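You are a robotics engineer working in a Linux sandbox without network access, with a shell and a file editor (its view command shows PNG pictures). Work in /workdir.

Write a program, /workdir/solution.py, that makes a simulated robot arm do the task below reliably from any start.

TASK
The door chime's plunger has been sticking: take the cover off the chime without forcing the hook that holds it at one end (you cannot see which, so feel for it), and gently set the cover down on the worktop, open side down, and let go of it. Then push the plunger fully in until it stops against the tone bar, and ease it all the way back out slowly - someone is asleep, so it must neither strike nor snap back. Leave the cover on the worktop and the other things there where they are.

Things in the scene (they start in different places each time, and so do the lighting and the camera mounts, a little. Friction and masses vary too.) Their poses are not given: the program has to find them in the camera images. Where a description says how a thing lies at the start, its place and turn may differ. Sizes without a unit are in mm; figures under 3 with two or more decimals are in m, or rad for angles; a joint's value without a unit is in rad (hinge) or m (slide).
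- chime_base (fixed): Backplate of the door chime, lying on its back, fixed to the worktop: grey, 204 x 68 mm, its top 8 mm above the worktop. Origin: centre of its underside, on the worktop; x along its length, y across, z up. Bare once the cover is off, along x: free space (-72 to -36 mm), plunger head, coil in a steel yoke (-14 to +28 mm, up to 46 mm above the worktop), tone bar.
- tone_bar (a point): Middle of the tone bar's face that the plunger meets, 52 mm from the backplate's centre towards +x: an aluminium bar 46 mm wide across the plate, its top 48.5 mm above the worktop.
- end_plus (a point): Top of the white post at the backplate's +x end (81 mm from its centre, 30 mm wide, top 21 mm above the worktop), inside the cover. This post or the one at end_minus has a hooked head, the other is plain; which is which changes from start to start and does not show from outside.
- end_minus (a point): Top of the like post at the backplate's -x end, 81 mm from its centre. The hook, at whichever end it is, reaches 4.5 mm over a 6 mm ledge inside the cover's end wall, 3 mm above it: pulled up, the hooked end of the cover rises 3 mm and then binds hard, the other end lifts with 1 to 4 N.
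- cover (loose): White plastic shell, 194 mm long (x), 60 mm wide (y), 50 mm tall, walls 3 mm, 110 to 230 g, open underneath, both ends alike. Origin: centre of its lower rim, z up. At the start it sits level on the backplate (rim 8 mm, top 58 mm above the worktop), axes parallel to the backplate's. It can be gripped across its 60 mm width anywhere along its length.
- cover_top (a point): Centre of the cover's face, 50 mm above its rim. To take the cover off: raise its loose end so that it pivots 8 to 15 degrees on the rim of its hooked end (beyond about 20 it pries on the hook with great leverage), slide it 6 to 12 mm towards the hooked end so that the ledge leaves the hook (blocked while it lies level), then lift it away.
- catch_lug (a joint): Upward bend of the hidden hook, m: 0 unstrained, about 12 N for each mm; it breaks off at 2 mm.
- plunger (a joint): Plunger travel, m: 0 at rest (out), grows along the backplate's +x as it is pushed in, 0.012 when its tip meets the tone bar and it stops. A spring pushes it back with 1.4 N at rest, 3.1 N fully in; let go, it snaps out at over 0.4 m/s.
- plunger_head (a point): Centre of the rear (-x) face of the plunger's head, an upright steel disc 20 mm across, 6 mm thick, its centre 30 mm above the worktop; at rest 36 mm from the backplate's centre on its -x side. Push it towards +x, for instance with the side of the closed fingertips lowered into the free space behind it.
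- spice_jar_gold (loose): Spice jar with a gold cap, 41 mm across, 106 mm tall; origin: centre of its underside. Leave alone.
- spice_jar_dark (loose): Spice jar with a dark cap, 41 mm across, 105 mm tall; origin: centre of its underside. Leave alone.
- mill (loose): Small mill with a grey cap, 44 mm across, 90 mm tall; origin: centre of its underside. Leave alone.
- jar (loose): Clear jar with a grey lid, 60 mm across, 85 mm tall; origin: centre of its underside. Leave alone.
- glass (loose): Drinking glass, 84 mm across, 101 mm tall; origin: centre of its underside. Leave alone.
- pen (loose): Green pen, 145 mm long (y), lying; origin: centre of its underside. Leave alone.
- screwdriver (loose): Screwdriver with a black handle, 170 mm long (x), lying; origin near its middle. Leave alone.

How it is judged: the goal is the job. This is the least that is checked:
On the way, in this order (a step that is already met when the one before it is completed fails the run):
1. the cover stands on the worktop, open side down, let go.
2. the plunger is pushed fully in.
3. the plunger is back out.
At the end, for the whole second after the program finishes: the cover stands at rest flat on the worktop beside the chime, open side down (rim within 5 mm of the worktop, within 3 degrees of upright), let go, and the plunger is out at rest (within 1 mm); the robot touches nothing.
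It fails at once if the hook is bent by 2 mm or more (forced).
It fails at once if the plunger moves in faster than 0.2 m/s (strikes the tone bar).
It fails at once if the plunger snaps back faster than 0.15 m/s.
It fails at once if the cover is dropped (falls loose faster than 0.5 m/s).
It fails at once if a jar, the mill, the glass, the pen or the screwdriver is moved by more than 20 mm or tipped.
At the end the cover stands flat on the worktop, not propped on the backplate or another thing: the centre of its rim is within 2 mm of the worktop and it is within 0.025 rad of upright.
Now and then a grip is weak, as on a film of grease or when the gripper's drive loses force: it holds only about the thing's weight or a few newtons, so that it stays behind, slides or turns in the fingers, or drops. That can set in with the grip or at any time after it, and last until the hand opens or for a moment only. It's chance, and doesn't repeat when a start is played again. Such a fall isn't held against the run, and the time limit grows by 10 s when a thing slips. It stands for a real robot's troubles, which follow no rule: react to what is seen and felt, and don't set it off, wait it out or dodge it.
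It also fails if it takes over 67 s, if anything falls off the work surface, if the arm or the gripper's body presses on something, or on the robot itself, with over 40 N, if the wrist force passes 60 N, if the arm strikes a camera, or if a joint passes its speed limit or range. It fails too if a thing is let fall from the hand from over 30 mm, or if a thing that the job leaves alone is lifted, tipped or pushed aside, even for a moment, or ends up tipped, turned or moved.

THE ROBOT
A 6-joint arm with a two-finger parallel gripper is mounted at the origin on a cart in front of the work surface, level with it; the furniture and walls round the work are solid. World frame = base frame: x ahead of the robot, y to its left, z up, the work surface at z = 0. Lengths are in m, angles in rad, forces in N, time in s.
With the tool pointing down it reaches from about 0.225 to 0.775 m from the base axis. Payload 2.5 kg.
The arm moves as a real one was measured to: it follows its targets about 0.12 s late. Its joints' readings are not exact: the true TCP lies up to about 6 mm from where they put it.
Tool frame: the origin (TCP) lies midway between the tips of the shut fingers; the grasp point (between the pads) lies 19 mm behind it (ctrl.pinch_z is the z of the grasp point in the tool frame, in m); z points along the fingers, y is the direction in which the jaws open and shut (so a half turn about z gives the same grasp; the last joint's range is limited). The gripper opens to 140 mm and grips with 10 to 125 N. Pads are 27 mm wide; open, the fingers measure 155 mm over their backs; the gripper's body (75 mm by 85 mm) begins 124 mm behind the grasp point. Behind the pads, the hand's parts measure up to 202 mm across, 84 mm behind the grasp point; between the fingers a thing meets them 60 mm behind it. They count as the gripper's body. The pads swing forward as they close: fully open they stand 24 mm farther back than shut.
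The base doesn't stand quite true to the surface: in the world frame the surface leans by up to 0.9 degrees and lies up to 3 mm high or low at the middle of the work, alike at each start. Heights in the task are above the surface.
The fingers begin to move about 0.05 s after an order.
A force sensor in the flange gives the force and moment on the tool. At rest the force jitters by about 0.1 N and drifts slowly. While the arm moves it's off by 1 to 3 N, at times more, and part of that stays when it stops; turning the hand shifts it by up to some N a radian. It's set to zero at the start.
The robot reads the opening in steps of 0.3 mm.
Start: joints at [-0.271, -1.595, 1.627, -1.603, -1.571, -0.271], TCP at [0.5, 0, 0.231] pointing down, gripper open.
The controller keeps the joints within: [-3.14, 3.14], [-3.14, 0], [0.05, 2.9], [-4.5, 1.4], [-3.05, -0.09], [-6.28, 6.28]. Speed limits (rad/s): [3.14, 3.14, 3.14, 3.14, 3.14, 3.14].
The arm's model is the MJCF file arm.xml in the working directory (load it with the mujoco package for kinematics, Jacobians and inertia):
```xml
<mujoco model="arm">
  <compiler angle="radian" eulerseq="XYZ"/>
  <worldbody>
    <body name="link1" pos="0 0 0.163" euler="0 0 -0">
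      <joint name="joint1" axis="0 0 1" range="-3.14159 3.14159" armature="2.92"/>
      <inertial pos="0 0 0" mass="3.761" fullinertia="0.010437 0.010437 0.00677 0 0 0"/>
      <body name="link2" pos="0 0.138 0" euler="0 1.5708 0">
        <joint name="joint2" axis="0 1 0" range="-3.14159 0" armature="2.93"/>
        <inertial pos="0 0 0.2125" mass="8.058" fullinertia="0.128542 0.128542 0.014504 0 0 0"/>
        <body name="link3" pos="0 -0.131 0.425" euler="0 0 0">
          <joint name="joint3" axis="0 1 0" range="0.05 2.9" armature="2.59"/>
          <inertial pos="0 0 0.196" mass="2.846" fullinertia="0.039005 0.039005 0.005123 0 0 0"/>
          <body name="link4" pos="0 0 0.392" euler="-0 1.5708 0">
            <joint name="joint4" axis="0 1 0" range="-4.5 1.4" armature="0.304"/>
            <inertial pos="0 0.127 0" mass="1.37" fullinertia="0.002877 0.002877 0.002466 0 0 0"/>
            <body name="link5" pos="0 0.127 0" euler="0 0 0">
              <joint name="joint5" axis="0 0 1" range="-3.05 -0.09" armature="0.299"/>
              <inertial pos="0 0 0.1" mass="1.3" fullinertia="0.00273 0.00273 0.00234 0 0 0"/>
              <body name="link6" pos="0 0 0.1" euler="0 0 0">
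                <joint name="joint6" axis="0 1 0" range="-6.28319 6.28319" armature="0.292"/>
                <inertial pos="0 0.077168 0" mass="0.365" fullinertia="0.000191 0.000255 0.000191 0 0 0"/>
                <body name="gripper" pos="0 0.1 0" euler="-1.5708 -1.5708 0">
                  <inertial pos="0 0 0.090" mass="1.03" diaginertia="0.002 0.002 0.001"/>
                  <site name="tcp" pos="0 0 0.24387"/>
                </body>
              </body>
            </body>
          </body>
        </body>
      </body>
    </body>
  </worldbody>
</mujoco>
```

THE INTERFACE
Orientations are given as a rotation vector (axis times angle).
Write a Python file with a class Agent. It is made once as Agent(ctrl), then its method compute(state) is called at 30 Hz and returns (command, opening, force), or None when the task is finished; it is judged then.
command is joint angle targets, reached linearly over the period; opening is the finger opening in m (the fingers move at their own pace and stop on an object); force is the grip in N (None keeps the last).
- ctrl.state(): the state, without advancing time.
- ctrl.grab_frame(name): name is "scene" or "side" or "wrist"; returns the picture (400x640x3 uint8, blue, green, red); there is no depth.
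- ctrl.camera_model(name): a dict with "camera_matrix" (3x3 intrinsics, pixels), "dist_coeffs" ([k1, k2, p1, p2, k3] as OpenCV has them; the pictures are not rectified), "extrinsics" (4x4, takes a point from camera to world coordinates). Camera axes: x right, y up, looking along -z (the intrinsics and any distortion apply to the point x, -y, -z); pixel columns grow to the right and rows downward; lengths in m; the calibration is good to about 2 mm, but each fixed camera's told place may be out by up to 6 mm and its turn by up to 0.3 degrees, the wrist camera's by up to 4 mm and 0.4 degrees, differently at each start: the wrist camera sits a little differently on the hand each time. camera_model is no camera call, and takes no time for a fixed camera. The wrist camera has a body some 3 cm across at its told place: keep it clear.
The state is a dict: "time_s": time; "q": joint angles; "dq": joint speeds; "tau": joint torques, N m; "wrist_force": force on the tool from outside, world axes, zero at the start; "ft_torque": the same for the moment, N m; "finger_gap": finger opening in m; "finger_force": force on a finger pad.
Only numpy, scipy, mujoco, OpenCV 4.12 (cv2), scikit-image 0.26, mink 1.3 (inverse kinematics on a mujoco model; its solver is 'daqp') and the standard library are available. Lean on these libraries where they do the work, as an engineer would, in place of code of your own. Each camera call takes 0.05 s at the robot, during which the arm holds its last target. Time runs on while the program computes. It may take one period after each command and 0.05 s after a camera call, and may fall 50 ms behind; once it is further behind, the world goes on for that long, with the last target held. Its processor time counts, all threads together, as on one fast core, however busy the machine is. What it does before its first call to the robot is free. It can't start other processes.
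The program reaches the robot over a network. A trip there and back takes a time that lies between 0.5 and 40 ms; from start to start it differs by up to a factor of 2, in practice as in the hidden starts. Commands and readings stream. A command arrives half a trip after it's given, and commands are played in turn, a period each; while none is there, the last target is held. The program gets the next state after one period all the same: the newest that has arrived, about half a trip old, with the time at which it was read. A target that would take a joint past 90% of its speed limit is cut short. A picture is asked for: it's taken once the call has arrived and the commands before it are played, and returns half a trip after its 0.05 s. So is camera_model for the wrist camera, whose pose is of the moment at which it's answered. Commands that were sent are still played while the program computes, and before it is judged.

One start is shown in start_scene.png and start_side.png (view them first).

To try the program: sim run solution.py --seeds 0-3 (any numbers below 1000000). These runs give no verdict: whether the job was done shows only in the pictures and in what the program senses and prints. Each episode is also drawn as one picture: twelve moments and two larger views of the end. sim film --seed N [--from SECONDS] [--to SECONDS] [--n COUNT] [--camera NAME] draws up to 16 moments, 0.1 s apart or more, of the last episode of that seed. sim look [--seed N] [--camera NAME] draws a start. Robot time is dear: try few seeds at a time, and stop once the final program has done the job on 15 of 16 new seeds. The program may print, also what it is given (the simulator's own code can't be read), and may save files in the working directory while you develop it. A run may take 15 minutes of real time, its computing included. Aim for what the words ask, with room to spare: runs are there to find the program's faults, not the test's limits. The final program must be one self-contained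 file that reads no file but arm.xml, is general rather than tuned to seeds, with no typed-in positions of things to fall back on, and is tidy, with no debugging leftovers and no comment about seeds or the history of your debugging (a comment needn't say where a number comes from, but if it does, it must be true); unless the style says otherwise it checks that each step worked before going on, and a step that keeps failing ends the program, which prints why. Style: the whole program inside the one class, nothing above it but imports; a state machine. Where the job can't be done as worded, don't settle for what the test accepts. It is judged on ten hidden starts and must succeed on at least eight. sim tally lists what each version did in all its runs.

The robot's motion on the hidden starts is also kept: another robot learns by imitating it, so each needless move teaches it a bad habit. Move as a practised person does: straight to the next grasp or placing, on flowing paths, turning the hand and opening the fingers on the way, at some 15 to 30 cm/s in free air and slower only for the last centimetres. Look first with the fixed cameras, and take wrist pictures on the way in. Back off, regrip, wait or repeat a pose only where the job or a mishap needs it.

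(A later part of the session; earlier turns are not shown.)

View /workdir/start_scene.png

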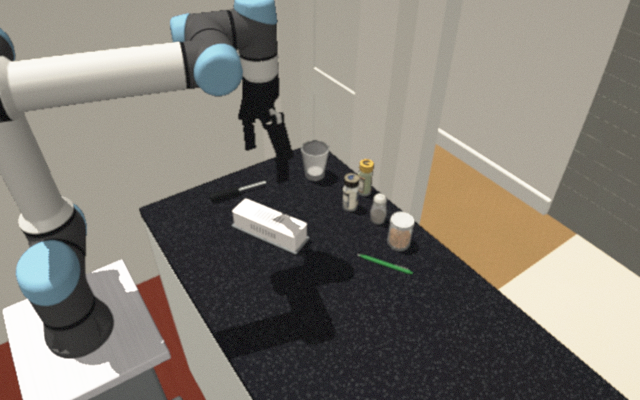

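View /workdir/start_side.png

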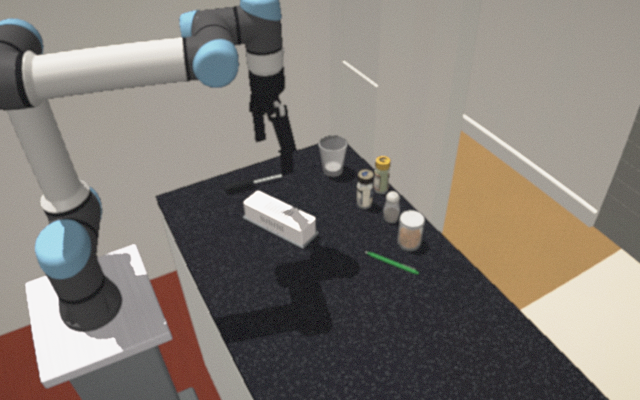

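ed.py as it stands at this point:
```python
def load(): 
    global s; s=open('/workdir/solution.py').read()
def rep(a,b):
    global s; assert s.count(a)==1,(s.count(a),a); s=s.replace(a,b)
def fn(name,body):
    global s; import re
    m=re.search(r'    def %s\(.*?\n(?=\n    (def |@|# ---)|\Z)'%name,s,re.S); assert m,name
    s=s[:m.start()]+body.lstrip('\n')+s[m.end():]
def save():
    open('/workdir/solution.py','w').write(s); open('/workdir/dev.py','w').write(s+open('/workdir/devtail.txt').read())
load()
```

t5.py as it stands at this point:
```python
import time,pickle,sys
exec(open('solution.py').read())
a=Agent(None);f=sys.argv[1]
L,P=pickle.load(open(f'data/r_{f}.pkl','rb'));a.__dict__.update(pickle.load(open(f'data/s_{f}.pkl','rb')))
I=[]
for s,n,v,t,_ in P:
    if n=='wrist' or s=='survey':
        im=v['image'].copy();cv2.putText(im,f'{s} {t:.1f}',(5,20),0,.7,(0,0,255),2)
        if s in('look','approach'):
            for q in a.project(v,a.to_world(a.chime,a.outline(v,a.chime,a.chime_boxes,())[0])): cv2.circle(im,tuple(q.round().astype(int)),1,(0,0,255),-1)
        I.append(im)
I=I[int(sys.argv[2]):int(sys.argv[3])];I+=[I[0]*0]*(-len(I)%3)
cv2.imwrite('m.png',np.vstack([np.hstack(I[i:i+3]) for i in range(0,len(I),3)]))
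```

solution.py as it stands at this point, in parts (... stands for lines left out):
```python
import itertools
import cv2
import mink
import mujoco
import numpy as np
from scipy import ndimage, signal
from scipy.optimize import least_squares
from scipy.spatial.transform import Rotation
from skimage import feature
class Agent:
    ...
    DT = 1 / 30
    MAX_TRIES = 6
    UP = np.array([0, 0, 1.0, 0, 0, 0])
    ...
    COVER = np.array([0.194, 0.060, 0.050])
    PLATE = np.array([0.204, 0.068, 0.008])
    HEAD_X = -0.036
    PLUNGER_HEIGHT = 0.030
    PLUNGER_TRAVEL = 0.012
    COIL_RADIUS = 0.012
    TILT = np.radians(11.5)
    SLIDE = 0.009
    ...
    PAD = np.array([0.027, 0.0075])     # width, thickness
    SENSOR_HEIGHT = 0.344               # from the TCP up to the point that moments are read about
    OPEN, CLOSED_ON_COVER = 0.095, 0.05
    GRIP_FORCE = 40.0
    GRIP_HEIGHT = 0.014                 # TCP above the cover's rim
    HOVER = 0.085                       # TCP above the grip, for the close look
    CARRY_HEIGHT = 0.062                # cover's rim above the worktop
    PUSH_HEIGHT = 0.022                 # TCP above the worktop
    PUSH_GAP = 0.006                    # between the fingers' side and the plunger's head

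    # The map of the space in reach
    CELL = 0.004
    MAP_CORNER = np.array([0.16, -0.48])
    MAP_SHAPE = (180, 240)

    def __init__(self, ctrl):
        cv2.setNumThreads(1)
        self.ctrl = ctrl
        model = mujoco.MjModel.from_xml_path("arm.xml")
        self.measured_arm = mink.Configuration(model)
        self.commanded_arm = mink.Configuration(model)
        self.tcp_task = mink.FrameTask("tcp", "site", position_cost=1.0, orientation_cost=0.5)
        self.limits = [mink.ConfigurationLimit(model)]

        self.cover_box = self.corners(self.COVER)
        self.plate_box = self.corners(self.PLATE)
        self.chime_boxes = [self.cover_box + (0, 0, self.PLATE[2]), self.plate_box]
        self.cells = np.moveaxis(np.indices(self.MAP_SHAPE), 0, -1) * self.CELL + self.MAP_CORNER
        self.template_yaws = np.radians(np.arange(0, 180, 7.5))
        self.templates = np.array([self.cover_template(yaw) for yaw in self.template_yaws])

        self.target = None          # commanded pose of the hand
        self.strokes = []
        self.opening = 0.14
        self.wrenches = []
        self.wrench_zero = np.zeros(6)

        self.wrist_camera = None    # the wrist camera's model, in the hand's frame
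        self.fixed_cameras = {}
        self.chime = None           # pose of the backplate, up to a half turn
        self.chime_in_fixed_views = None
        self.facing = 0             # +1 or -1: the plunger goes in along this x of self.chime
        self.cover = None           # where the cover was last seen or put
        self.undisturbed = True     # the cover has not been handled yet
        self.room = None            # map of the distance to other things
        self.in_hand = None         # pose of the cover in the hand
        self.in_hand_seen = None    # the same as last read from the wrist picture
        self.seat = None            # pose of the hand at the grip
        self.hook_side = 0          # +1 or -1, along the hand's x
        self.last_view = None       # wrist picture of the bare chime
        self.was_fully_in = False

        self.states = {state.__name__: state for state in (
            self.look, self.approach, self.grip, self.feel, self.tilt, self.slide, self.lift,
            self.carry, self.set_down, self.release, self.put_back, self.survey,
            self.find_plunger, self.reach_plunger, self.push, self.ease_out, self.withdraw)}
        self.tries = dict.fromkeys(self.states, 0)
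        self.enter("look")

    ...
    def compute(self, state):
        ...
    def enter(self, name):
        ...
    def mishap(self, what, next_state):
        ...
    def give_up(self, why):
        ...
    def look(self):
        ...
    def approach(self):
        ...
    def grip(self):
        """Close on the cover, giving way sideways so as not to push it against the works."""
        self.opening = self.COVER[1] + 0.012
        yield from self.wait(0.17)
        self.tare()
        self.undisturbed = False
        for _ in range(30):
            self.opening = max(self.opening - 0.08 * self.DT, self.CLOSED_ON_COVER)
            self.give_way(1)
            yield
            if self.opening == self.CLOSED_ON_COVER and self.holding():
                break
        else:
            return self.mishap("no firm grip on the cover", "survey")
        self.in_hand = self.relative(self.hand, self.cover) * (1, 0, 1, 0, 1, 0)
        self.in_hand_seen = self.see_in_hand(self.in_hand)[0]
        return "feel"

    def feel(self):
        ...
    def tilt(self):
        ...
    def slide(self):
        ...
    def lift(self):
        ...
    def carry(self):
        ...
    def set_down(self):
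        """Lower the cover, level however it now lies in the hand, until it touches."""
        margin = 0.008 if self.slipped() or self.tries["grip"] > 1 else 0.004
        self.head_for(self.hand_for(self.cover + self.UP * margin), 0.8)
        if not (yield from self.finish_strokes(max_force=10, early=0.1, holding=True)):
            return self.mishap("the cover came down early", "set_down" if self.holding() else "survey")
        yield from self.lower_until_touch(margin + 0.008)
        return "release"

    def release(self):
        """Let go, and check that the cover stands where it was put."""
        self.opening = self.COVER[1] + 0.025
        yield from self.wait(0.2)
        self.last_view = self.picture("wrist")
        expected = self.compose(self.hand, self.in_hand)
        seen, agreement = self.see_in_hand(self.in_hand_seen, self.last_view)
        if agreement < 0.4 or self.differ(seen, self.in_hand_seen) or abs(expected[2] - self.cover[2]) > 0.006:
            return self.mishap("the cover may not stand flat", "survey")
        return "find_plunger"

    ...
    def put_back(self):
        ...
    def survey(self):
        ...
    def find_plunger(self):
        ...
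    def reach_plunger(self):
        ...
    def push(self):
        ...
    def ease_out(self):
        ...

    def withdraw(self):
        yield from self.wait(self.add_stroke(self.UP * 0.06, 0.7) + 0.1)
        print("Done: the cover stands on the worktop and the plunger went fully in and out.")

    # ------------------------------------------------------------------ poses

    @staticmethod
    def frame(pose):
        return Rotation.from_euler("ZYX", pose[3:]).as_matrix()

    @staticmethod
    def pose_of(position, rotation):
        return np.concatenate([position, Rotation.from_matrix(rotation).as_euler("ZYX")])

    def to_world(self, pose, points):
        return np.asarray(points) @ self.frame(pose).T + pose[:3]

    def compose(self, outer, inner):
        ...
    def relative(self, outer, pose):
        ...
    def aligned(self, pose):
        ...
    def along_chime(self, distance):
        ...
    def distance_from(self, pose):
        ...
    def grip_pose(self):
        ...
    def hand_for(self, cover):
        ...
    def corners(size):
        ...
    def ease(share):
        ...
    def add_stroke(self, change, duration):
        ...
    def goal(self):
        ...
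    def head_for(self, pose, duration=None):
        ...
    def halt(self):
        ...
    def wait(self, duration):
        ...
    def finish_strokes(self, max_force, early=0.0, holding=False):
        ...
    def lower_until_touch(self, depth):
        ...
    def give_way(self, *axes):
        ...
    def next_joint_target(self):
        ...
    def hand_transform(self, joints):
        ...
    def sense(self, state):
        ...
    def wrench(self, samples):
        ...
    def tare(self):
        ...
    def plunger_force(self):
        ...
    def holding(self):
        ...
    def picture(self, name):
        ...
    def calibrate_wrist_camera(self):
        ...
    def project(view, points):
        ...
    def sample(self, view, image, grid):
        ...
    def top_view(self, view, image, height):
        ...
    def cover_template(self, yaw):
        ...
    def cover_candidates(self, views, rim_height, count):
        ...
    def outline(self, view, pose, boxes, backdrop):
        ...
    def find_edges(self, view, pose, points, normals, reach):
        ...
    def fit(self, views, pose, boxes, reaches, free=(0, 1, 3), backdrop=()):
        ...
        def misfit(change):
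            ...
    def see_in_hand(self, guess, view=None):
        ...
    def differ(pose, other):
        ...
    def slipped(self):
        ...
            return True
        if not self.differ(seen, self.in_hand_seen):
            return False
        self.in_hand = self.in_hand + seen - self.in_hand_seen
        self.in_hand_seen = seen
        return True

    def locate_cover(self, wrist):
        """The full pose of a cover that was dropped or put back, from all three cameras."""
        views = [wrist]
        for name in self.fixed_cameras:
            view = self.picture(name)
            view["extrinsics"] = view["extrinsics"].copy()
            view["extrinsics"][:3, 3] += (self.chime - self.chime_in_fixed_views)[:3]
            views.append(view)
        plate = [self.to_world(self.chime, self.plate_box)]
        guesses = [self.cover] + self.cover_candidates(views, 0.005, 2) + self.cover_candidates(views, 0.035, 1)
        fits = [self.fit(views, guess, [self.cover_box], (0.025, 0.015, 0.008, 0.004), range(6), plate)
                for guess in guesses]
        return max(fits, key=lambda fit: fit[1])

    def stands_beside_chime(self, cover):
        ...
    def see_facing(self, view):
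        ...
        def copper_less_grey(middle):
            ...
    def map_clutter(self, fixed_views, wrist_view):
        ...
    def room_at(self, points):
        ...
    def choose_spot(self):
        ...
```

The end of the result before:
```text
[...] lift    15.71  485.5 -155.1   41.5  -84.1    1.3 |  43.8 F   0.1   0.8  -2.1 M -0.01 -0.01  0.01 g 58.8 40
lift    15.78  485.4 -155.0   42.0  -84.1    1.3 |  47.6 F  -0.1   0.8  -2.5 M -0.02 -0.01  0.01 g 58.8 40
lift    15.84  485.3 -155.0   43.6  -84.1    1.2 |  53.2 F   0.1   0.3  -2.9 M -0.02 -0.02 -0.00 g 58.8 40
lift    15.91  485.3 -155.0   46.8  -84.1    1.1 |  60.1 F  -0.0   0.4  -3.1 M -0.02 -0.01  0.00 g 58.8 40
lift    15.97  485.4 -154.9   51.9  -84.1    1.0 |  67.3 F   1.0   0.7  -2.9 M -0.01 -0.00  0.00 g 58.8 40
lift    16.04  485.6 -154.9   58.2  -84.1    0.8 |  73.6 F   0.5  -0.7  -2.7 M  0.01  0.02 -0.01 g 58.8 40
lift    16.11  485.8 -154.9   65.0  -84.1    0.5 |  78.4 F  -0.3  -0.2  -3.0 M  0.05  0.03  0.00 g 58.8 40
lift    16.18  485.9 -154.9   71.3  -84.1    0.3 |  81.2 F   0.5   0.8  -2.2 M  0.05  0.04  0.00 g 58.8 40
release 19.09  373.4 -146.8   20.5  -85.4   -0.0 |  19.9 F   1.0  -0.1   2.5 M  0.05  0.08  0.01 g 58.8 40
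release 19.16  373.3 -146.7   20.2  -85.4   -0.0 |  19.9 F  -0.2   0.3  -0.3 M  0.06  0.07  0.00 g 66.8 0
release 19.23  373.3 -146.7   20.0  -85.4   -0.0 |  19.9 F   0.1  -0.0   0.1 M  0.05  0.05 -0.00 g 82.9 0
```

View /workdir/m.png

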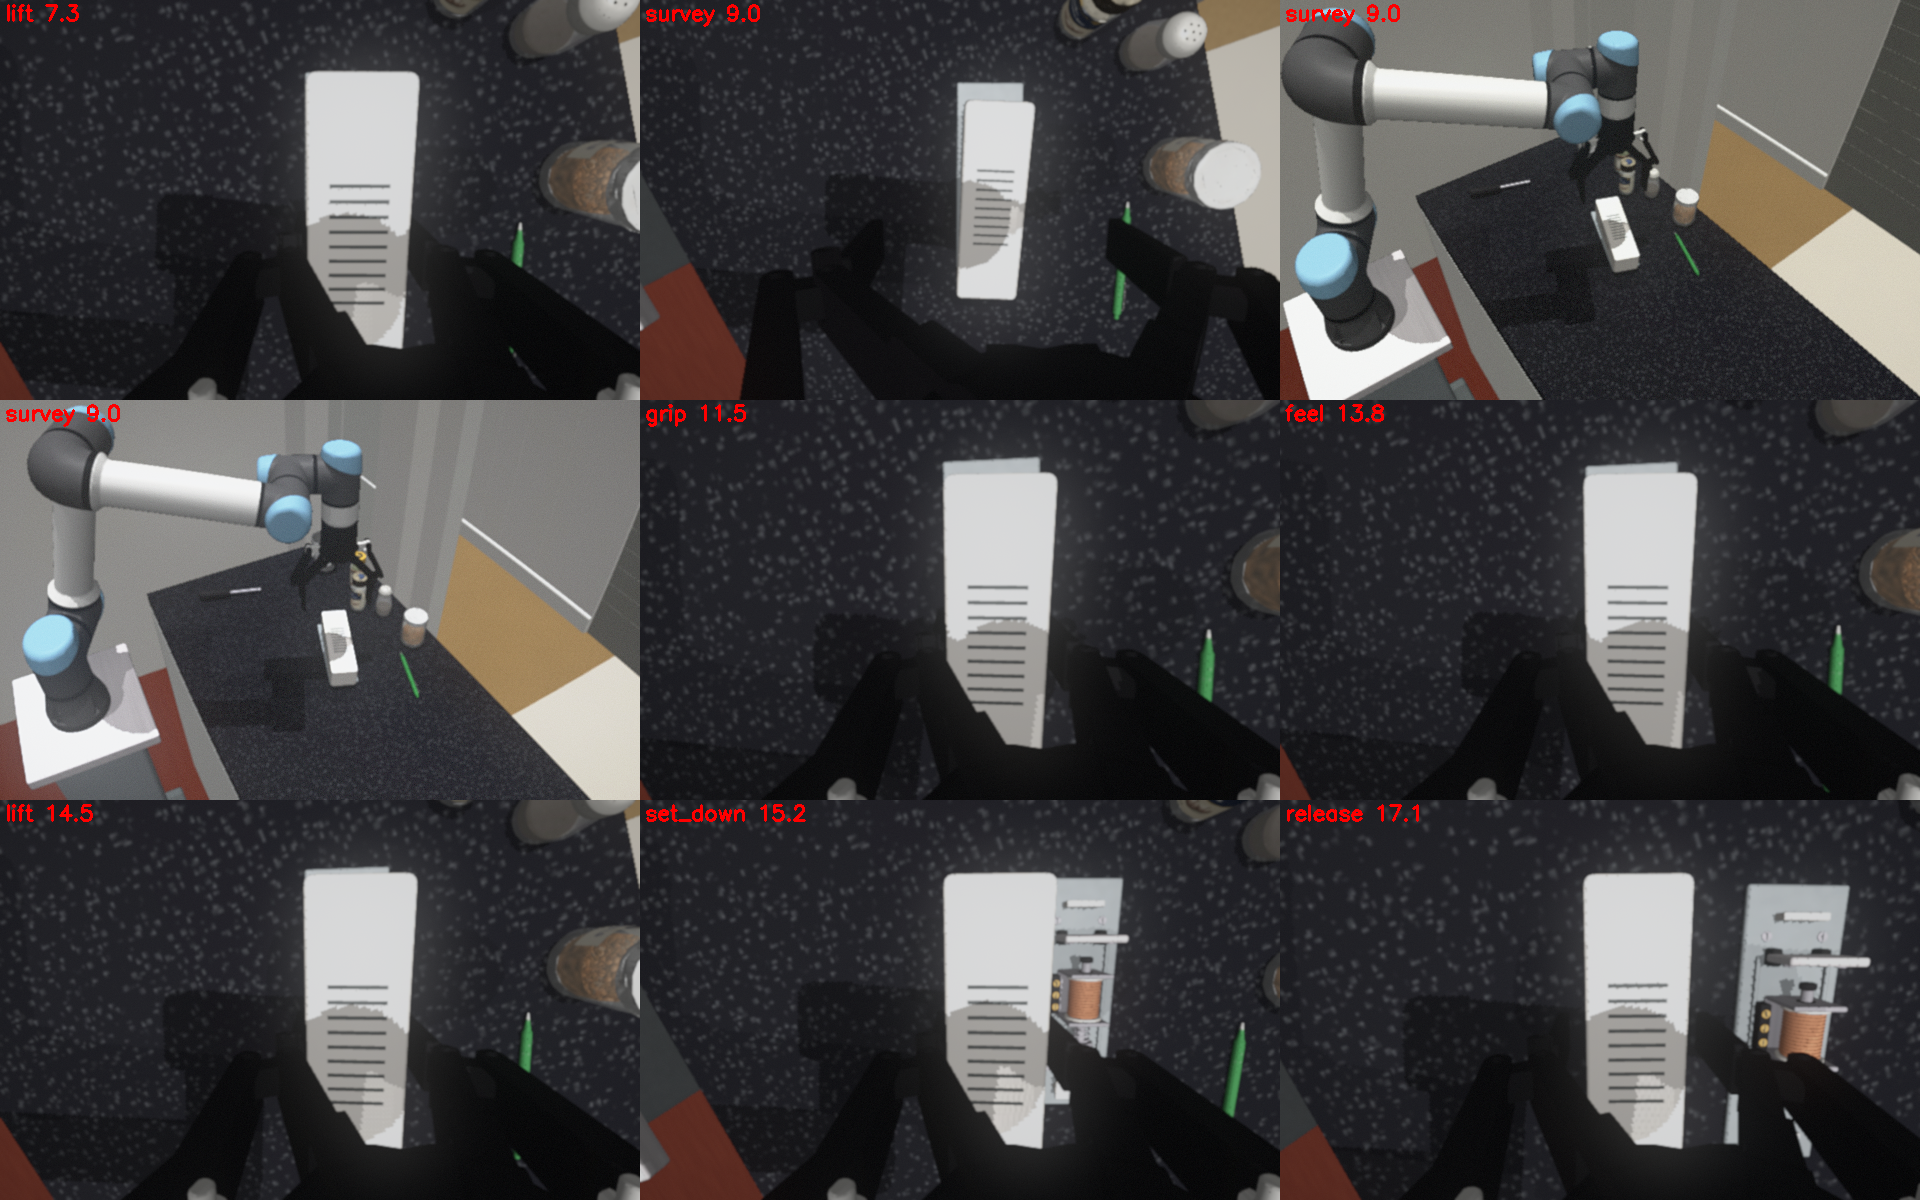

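```bash
cd /workdir; python3 - <<'E'
from ed import *
fn('see_in_hand','''
    def see_in_hand(self, picture, guess, reaches):
        """The cover's pose between the pads, as a wrist picture shows it."""
        view = dict(picture, extrinsics=self.wrist_camera["extrinsics"])
        return self.fit([view], guess, [self.cover_box], reaches, free=(0, 2, 4))
''')
import ed
a=ed.s.index("    @staticmethod\n    def differ");b=ed.s.index("    def locate_cover")
ed.s=ed.s[:a]+'''    def slipped(self, picture=None, slack=1.0):
        """Whether the cover has moved in the fingers; if so, its new pose in the hand is noted."""
        picture = picture or self.picture("wrist")
        for reaches, needed in (((0.003,), 0.85), ((0.012, 0.004), 0.5)):
            seen, agreement = self.see_in_hand(picture, self.in_hand_seen, reaches)
            found = agreement > needed * self.agreement_at_grip
            if found and (np.abs(seen - self.in_hand_seen)[[0, 2, 4]] < slack * self.SLIP_LIMITS).all():
                return False
        if found:
            self.in_hand = self.in_hand + seen - self.in_hand_seen
            self.in_hand_seen = seen
        return True

'''+ed.s[b:]
rep("self.in_hand_seen = self.see_in_hand(self.in_hand)[0]",'self.in_hand_seen, self.agreement_at_grip = self.see_in_hand(\n            self.picture("wrist"), self.in_hand, (0.008, 0.004))')
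rep("        self.seat = None ","        self.agreement_at_grip = 0.0\n        self.seat = None ")
rep("\n\n    # The map of","\n    SLIP_LIMITS = np.array([0.008, 0.003, np.radians(2.5)])     # x, z, pitch of the cover in the hand\n\n    # The map of")
rep('''        expected = self.compose(self.hand, self.in_hand)
        seen, agreement = self.see_in_hand(self.in_hand_seen, self.last_view)
        if agreement < 0.4 or self.differ(seen, self.in_hand_seen) or abs(expected[2] - self.cover[2]) > 0.006:
''','''        height = self.compose(self.hand, self.in_hand)[2] - self.cover[2]
        if abs(height) > 0.005 or self.slipped(self.last_view, slack=1.5):
''')
rep('''        margin = 0.008 if self.slipped() or self.tries["grip"] > 1 else 0.004
        self.head_for(self.hand_for(self.cover + self.UP * margin), 0.8)
''','''        margin = 0.0035 if self.tries["grip"] == 1 else 0.008
        self.head_for(self.hand_for(self.cover + self.UP * margin), 0.85)
        yield from self.wait(0.17)
        if self.slipped():
            margin = 0.008
            self.head_for(self.hand_for(self.cover + self.UP * margin), 0.6)
''')
save()
E
for s in $(seq 10 33); do sim look --seed $s --camera side; done | awk '{print $2}' > l.txt; python3 -c "
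import cv2,numpy as np
I=[cv2.imread(f.strip())[110:330,150:470] for f in open('l.txt')]
cv2.imwrite('m.png',np.vstack([np.hstack(I[i:i+6]) for i in range(0,24,6)]))"
```

View /workdir/m.png

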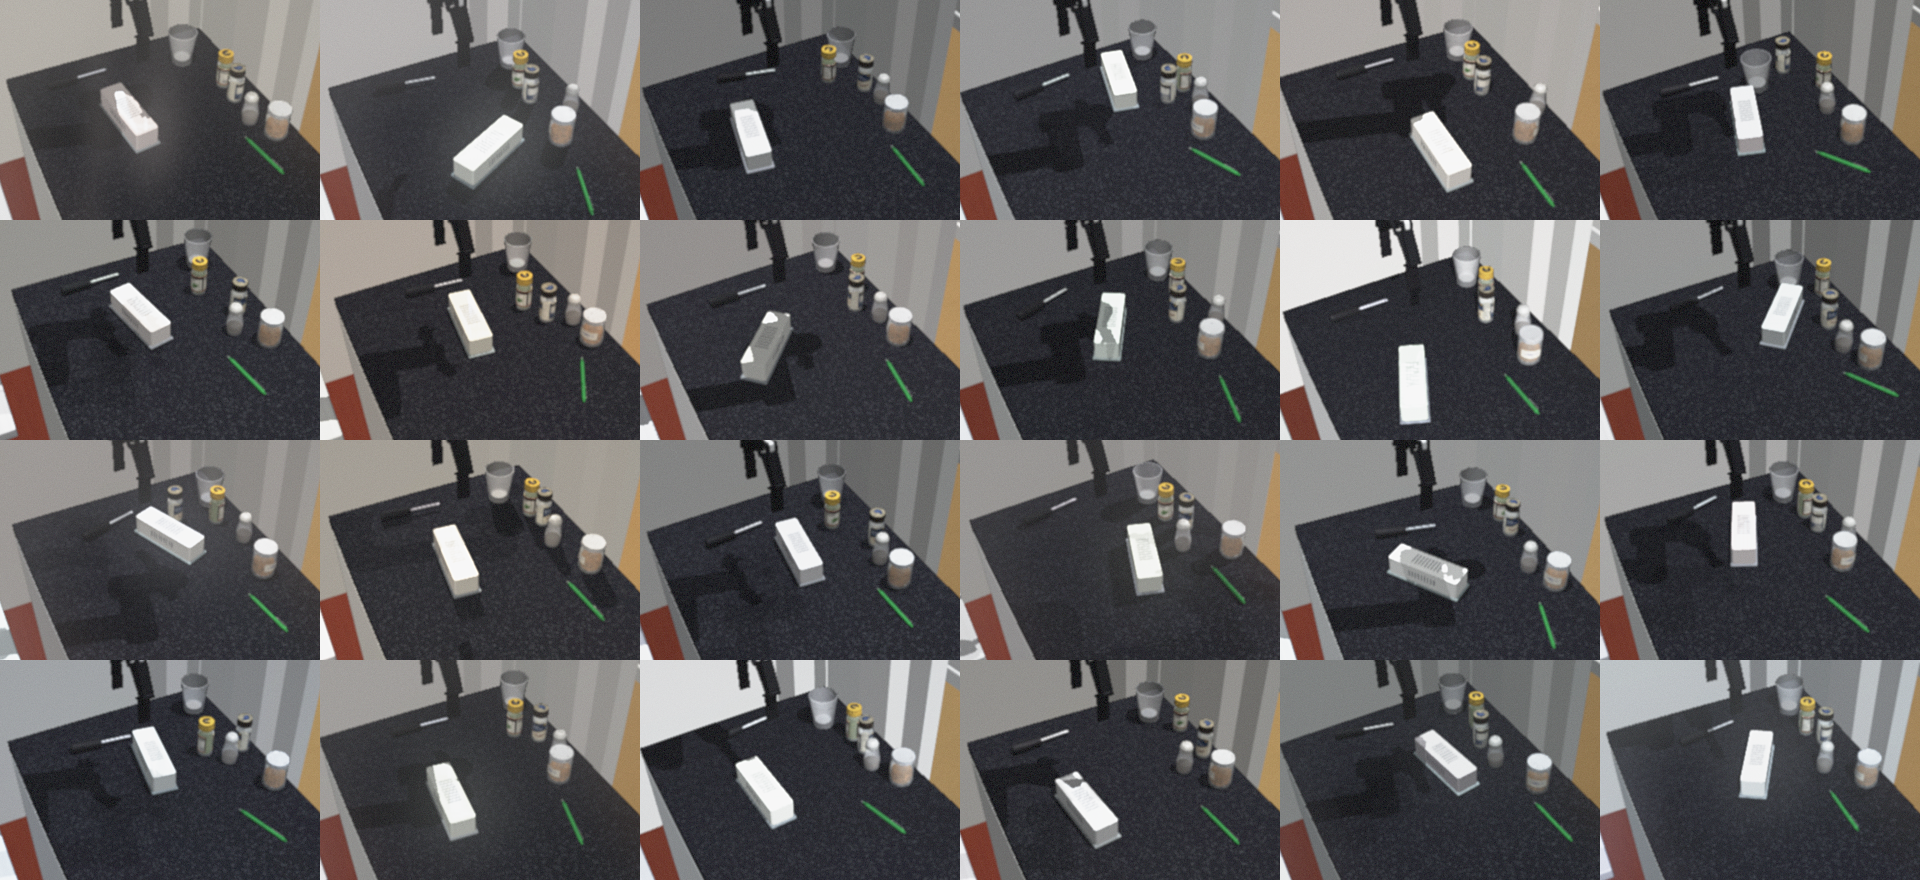

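```bash
cd /workdir; echo '{}' > inj.json; sim run dev.py --seeds 10,18,26,15,21,22,25,32
```

```text
seed 10: ran (18.33 s, 0.14 s of it while the program computed)
  peaks (forces smoothed over 0.04 s; joint_speed as a share of its limit): {'wrist_N': 11.44, 'joint_speed': 0.62}
  printed:
    Done: the cover stands on the worktop and the plunger went fully in and out.
    496_23 facing -1 look@0.0 approach@0.0 {492.7 8.9 2.4 -85.5 1.00} grip@2.6 {-1.1 -13.3 1.8 0.71} feel@3.1 [F [ 0.2 -0.2  4.7]] tilt@4.3 [pull 6.2 lever 0.43 My 0.11 rise 5.5] {-0.8 -13.1 1.2 0.70} slide@5.7 lift@7.0 {-1.0 -13.1 1.5 0.70} carry@7.6 set_down@8.3 {-1.2 -13.0 1.9 0.70} release@9.9 [dz -0.6] {-1.1 -12.4 1.9 0.76} find_plunger@10.1 reach_plunger@10.5 push@12.3 ease_out@14.3 [F 5.8] withdraw@16.2 None@17.0
seed 18: ran (17.51 s, 0.05 s of it while the program computed)
  peaks (forces smoothed over 0.04 s; joint_speed as a share of its limit): {'wrist_N': 11.12, 'joint_speed': 0.54}
  printed:
    Done: the cover stands on the worktop and the plunger went fully in and out.
    477_-18 facing 1 look@0.0 approach@0.0 {476.6 -25.5 5.1 45.6 1.00} grip@2.0 {2.3 -14.6 -2.9 0.62} feel@2.5 [F [0.  0.6 5.9]] tilt@3.7 [pull 6.5 lever 0.40 My -0.04 rise 5.7] {2.4 -14.4 -2.8 0.68} slide@5.1 lift@6.4 {2.0 -14.5 -2.5 0.73} carry@7.0 set_down@7.7 {2.0 -14.5 -2.5 0.73} release@9.1 [dz 0.3] {2.5 -13.2 -3.2 0.80} find_plunger@9.3 reach_plunger@9.8 push@11.6 ease_out@13.5 [F 6.0] withdraw@15.4 None@16.2
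seed 26: ran (17.8 s, 0.05 s of it while the program computed)
  peaks (forces smoothed over 0.04 s; joint_speed as a share of its limit): {'wrist_N': 8.47, 'joint_speed': 0.56}
  printed:
    Done: the cover stands on the worktop and the plunger went fully in and out.
    513_-31 facing -1 look@0.0 approach@0.0 {517.2 -38.7 4.7 -55.4 0.96} grip@2.0 {-1.7 -13.8 2.2 0.59} feel@2.5 [F [-0.1  0.2  4.5]] tilt@3.7 [pull 6.0 lever -0.46 My -0.22 rise 5.5] {-2.0 -13.8 2.7 0.72} slide@5.1 lift@6.4 {-1.4 -13.8 2.0 0.72} carry@7.0 set_down@7.7 {-1.6 -13.8 2.2 0.72} release@9.3 [dz -0.9] {-2.2 -12.7 3.2 0.76} find_plunger@9.5 reach_plunger@10.0 push@11.8 ease_out@13.8 [F 5.6] withdraw@15.7 None@16.5
seed 15: ran (30.87 s, 0.68 s of it while the program computed)
  peaks (forces smoothed over 0.04 s; joint_speed as a share of its limit): {'wrist_N': 40.72, 'joint_speed': 0.66}
  printed:
    5.7 s, tilt: the cover turned in the fingers
    12.3 s, feel: the cover stayed behind
    23.4 s, release: the cover may not stand flat
    26.2 s, find_plunger: the coil was hidden
    26.8 s, find_plunger: the coil was hidden
    27.5 s, find_plunger: the coil was hidden
    28.2 s, find_plunger: the coil was hidden
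    28.8 s, find_plunger: the coil was hidden
    29.5 s, find_plunger: the coil was hidden
    Giving up: the step 'find_plunger' keeps failing.
    530_-71 facing 0 look@0.0 approach@0.0 {527.6 -86.4 2.7 71.2 0.62} grip@2.2 {5.6 -12.6 -2.2 0.57} feel@2.7 [F [0.1 0.2 3.6]] tilt@4.3 [pull 5.5 lever 0.81 My 0.32 rise 8.4] {8.1 -12.4 -5.2 0.57} {8.3 -12.6 -5.4 0.56} put_back@5.7 {8.2 -12.6 -5.3 0.58} survey@6.8 <[34.6  3.9 41.9 -0.3  3.1  3.5] 0.73> approach@8.1 grip@10.1 {0.2 -37.1 -4.5 0.49} feel@10.6 [F [-0.1  0.8  6.5]] put_back@12.3 {0.2 -36.7 -2.3 0.51} survey@13.3 <[78.5  1.6 26.1 -0.6 -1.4 -0.8] 0.89> approach@14.6 grip@16.7 {1.0 -23.9 3.6 0.74} feel@17.2 [F [-0.1  0.1  4.3]] tilt@18.3 [pull 5.8 lever 0.43 My 0.02 rise 5.2] {1.2 -24.0 3.3 0.74} slide@19.7 lift@21.0 {1.0 -24.2 3.7 0.74} carry@21.6 set_down@22.4 {1.5 -23.9 3.1 0.74} release@23.2 [dz 14.7] survey@23.4 <[  1.1 107.7   1.5  -0.3   4.6  -3.5] 0.95> find_plunger@24.8 find_plunger@26.2 find_plunger@26.8 find_plunger@27.5 find_plunger@28.2 find_plunger@28.8 find_plunger@29.5
seed 21: ran (17.93 s)
  peaks (forces smoothed over 0.04 s; joint_speed as a share of its limit): {'wrist_N': 10.96, 'joint_speed': 0.32}
  printed:
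    Done: the cover stands on the worktop and the plunger went fully in and out.
    649_45 facing 1 look@0.0 approach@0.0 {657.8 45.5 6.2 47.0 0.91} grip@2.3 {-0.1 -14.3 -1.1 0.60} feel@2.8 [F [0.1 0.1 2.6]] tilt@4.0 [pull 7.0 lever 0.41 My -0.11 rise 6.0] {-0.4 -14.4 -0.6 0.62} slide@5.4 lift@6.7 {-0.3 -14.2 -0.8 0.72} carry@7.3 set_down@8.0 {-0.3 -14.3 -0.7 0.72} release@9.5 [dz 0.2] {-0.1 -12.7 -1.0 0.78} find_plunger@9.7 reach_plunger@10.2 push@12.0 ease_out@13.9 [F 6.3] withdraw@15.8 None@16.6
seed 22: ran (18.14 s)
  peaks (forces smoothed over 0.04 s; joint_speed as a share of its limit): {'wrist_N': 8.3, 'joint_speed': 0.67}
  printed:
    Done: the cover stands on the worktop and the plunger went fully in and out.
    616_55 facing -1 look@0.0 approach@0.0 {619.7 47.1 4.7 -69.4 1.00} grip@2.2 {-1.2 -14.3 1.5 0.61} feel@2.7 [F [0.3 0.  2.9]] tilt@3.8 [pull 5.7 lever -0.42 My -0.24 rise 5.3] {-0.9 -14.6 1.1 0.71} slide@5.2 lift@6.5 {-1.0 -14.6 1.4 0.71} carry@7.1 set_down@7.8 {-1.0 -14.5 1.4 0.71} release@9.5 [dz -1.0] {-1.2 -12.8 1.4 0.78} find_plunger@9.7 reach_plunger@10.1 push@11.9 ease_out@14.0 [F 6.0] withdraw@16.0 None@16.8
seed 25: ran (17.98 s)
  peaks (forces smoothed over 0.04 s; joint_speed as a share of its limit): {'wrist_N': 8.71, 'joint_speed': 0.65}
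  printed:
    Done: the cover stands on the worktop and the plunger went fully in and out.
    600_-84 facing 1 look@0.0 approach@0.0 {599.0 -88.9 4.6 69.7 1.00} grip@2.2 {0.6 -14.7 -1.9 0.60} feel@2.7 [F [-0.1  0.   3. ]] tilt@3.9 [pull 7.2 lever -0.43 My -0.18 rise 5.8] {0.5 -14.8 -1.5 0.73} slide@5.3 lift@6.6 {1.1 -14.9 -1.7 0.73} carry@7.2 set_down@7.9 {0.4 -14.8 -1.5 0.73} release@9.5 [dz -0.3] {0.7 -14.1 -1.9 0.80} find_plunger@9.7 reach_plunger@10.1 push@11.9 ease_out@13.9 [F 5.8] withdraw@15.9 None@16.7
seed 32: ran (18.37 s)
  peaks (forces smoothed over 0.04 s; joint_speed as a share of its limit): {'wrist_N': 8.94, 'joint_speed': 0.63}
  printed:
    Done: the cover stands on the worktop and the plunger went fully in and out.
    610_-1 facing -1 look@0.0 approach@0.0 {612.1 -9.4 7.7 -83.1 1.00} grip@2.5 {-0.4 -16.1 0.7 0.63} feel@2.9 [F [ 0.1 -0.   3.6]] tilt@4.1 [pull 5.9 lever -0.40 My -0.20 rise 5.7] {-0.5 -16.0 0.8 0.72} slide@5.5 lift@6.8 {-0.2 -16.2 0.3 0.72} carry@7.4 set_down@8.1 {-0.4 -16.1 0.5 0.72} release@9.8 [dz -0.7] {-0.7 -15.3 1.2 0.78} find_plunger@10.0 reach_plunger@10.4 push@12.2 ease_out@14.2 [F 5.9] withdraw@16.2 None@17.1
seed 10 drawn, picture: /workdir/pics/film_35_10.png
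seed 15 drawn, picture: /workdir/pics/film_35_15.png
seed 18 drawn, picture: /workdir/pics/film_35_18.png
seed 21 drawn, picture: /workdir/pics/film_35_21.png
seed 22 drawn, picture: /workdir/pics/film_35_22.png
seed 25 drawn, picture: /workdir/pics/film_35_25.png
seed 26 drawn, picture: /workdir/pics/film_35_26.png
seed 32 drawn, picture: /workdir/pics/film_35_32.png
8 run
```

```bash
cd /workdir; python3 t5.py 530_-71 0 6; cat > t6.py <<'E'
import time,pickle,sys,glob
exec(open('solution.py').read())
np.set_printoptions(precision=3,suppress=True,linewidth=200)
a=Agent(None)
for f in glob.glob('data/r_530*'):
    L,P=pickle.load(open(f,'rb'));V=[p[2] for p in P[:3]]
    for p in a.cover_candidates(V[:2],.008,3): print(p,a.fit(V[:2],p*(1,1,0,1,1,1),a.chime_boxes,(.02,.01)))
    cv2.imwrite('m2.png',cv2.resize(np.hstack([np.hstack([a.top_view(v,v['image'],.058)[::-1,::-1] for v in V[:2]]),V[0]['image'][130:310,200:440]]),None,fx=2.5,fy=2.5))
E
python3 t6.py
```

View /workdir/m.png

View /workdir/m2.png

```text
[ 0.528 -0.064  0.008  1.178  0.     0.   ] (array([ 0.53 , -0.071,  0.   ,  1.198,  0.   ,  0.   ]), np.float64(0.5686274509803921))
[ 0.776 -0.168  0.008  0.785  0.     0.   ] (array([ 0.77 , -0.173,  0.   ,  0.662,  0.   ,  0.   ]), np.float64(0.3469387755102041))
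[0.528 0.288 0.008 0.    0.    0.   ] (array([0.528, 0.288, 0.   , 0.   , 0.   , 0.   ]), 0.0)
```

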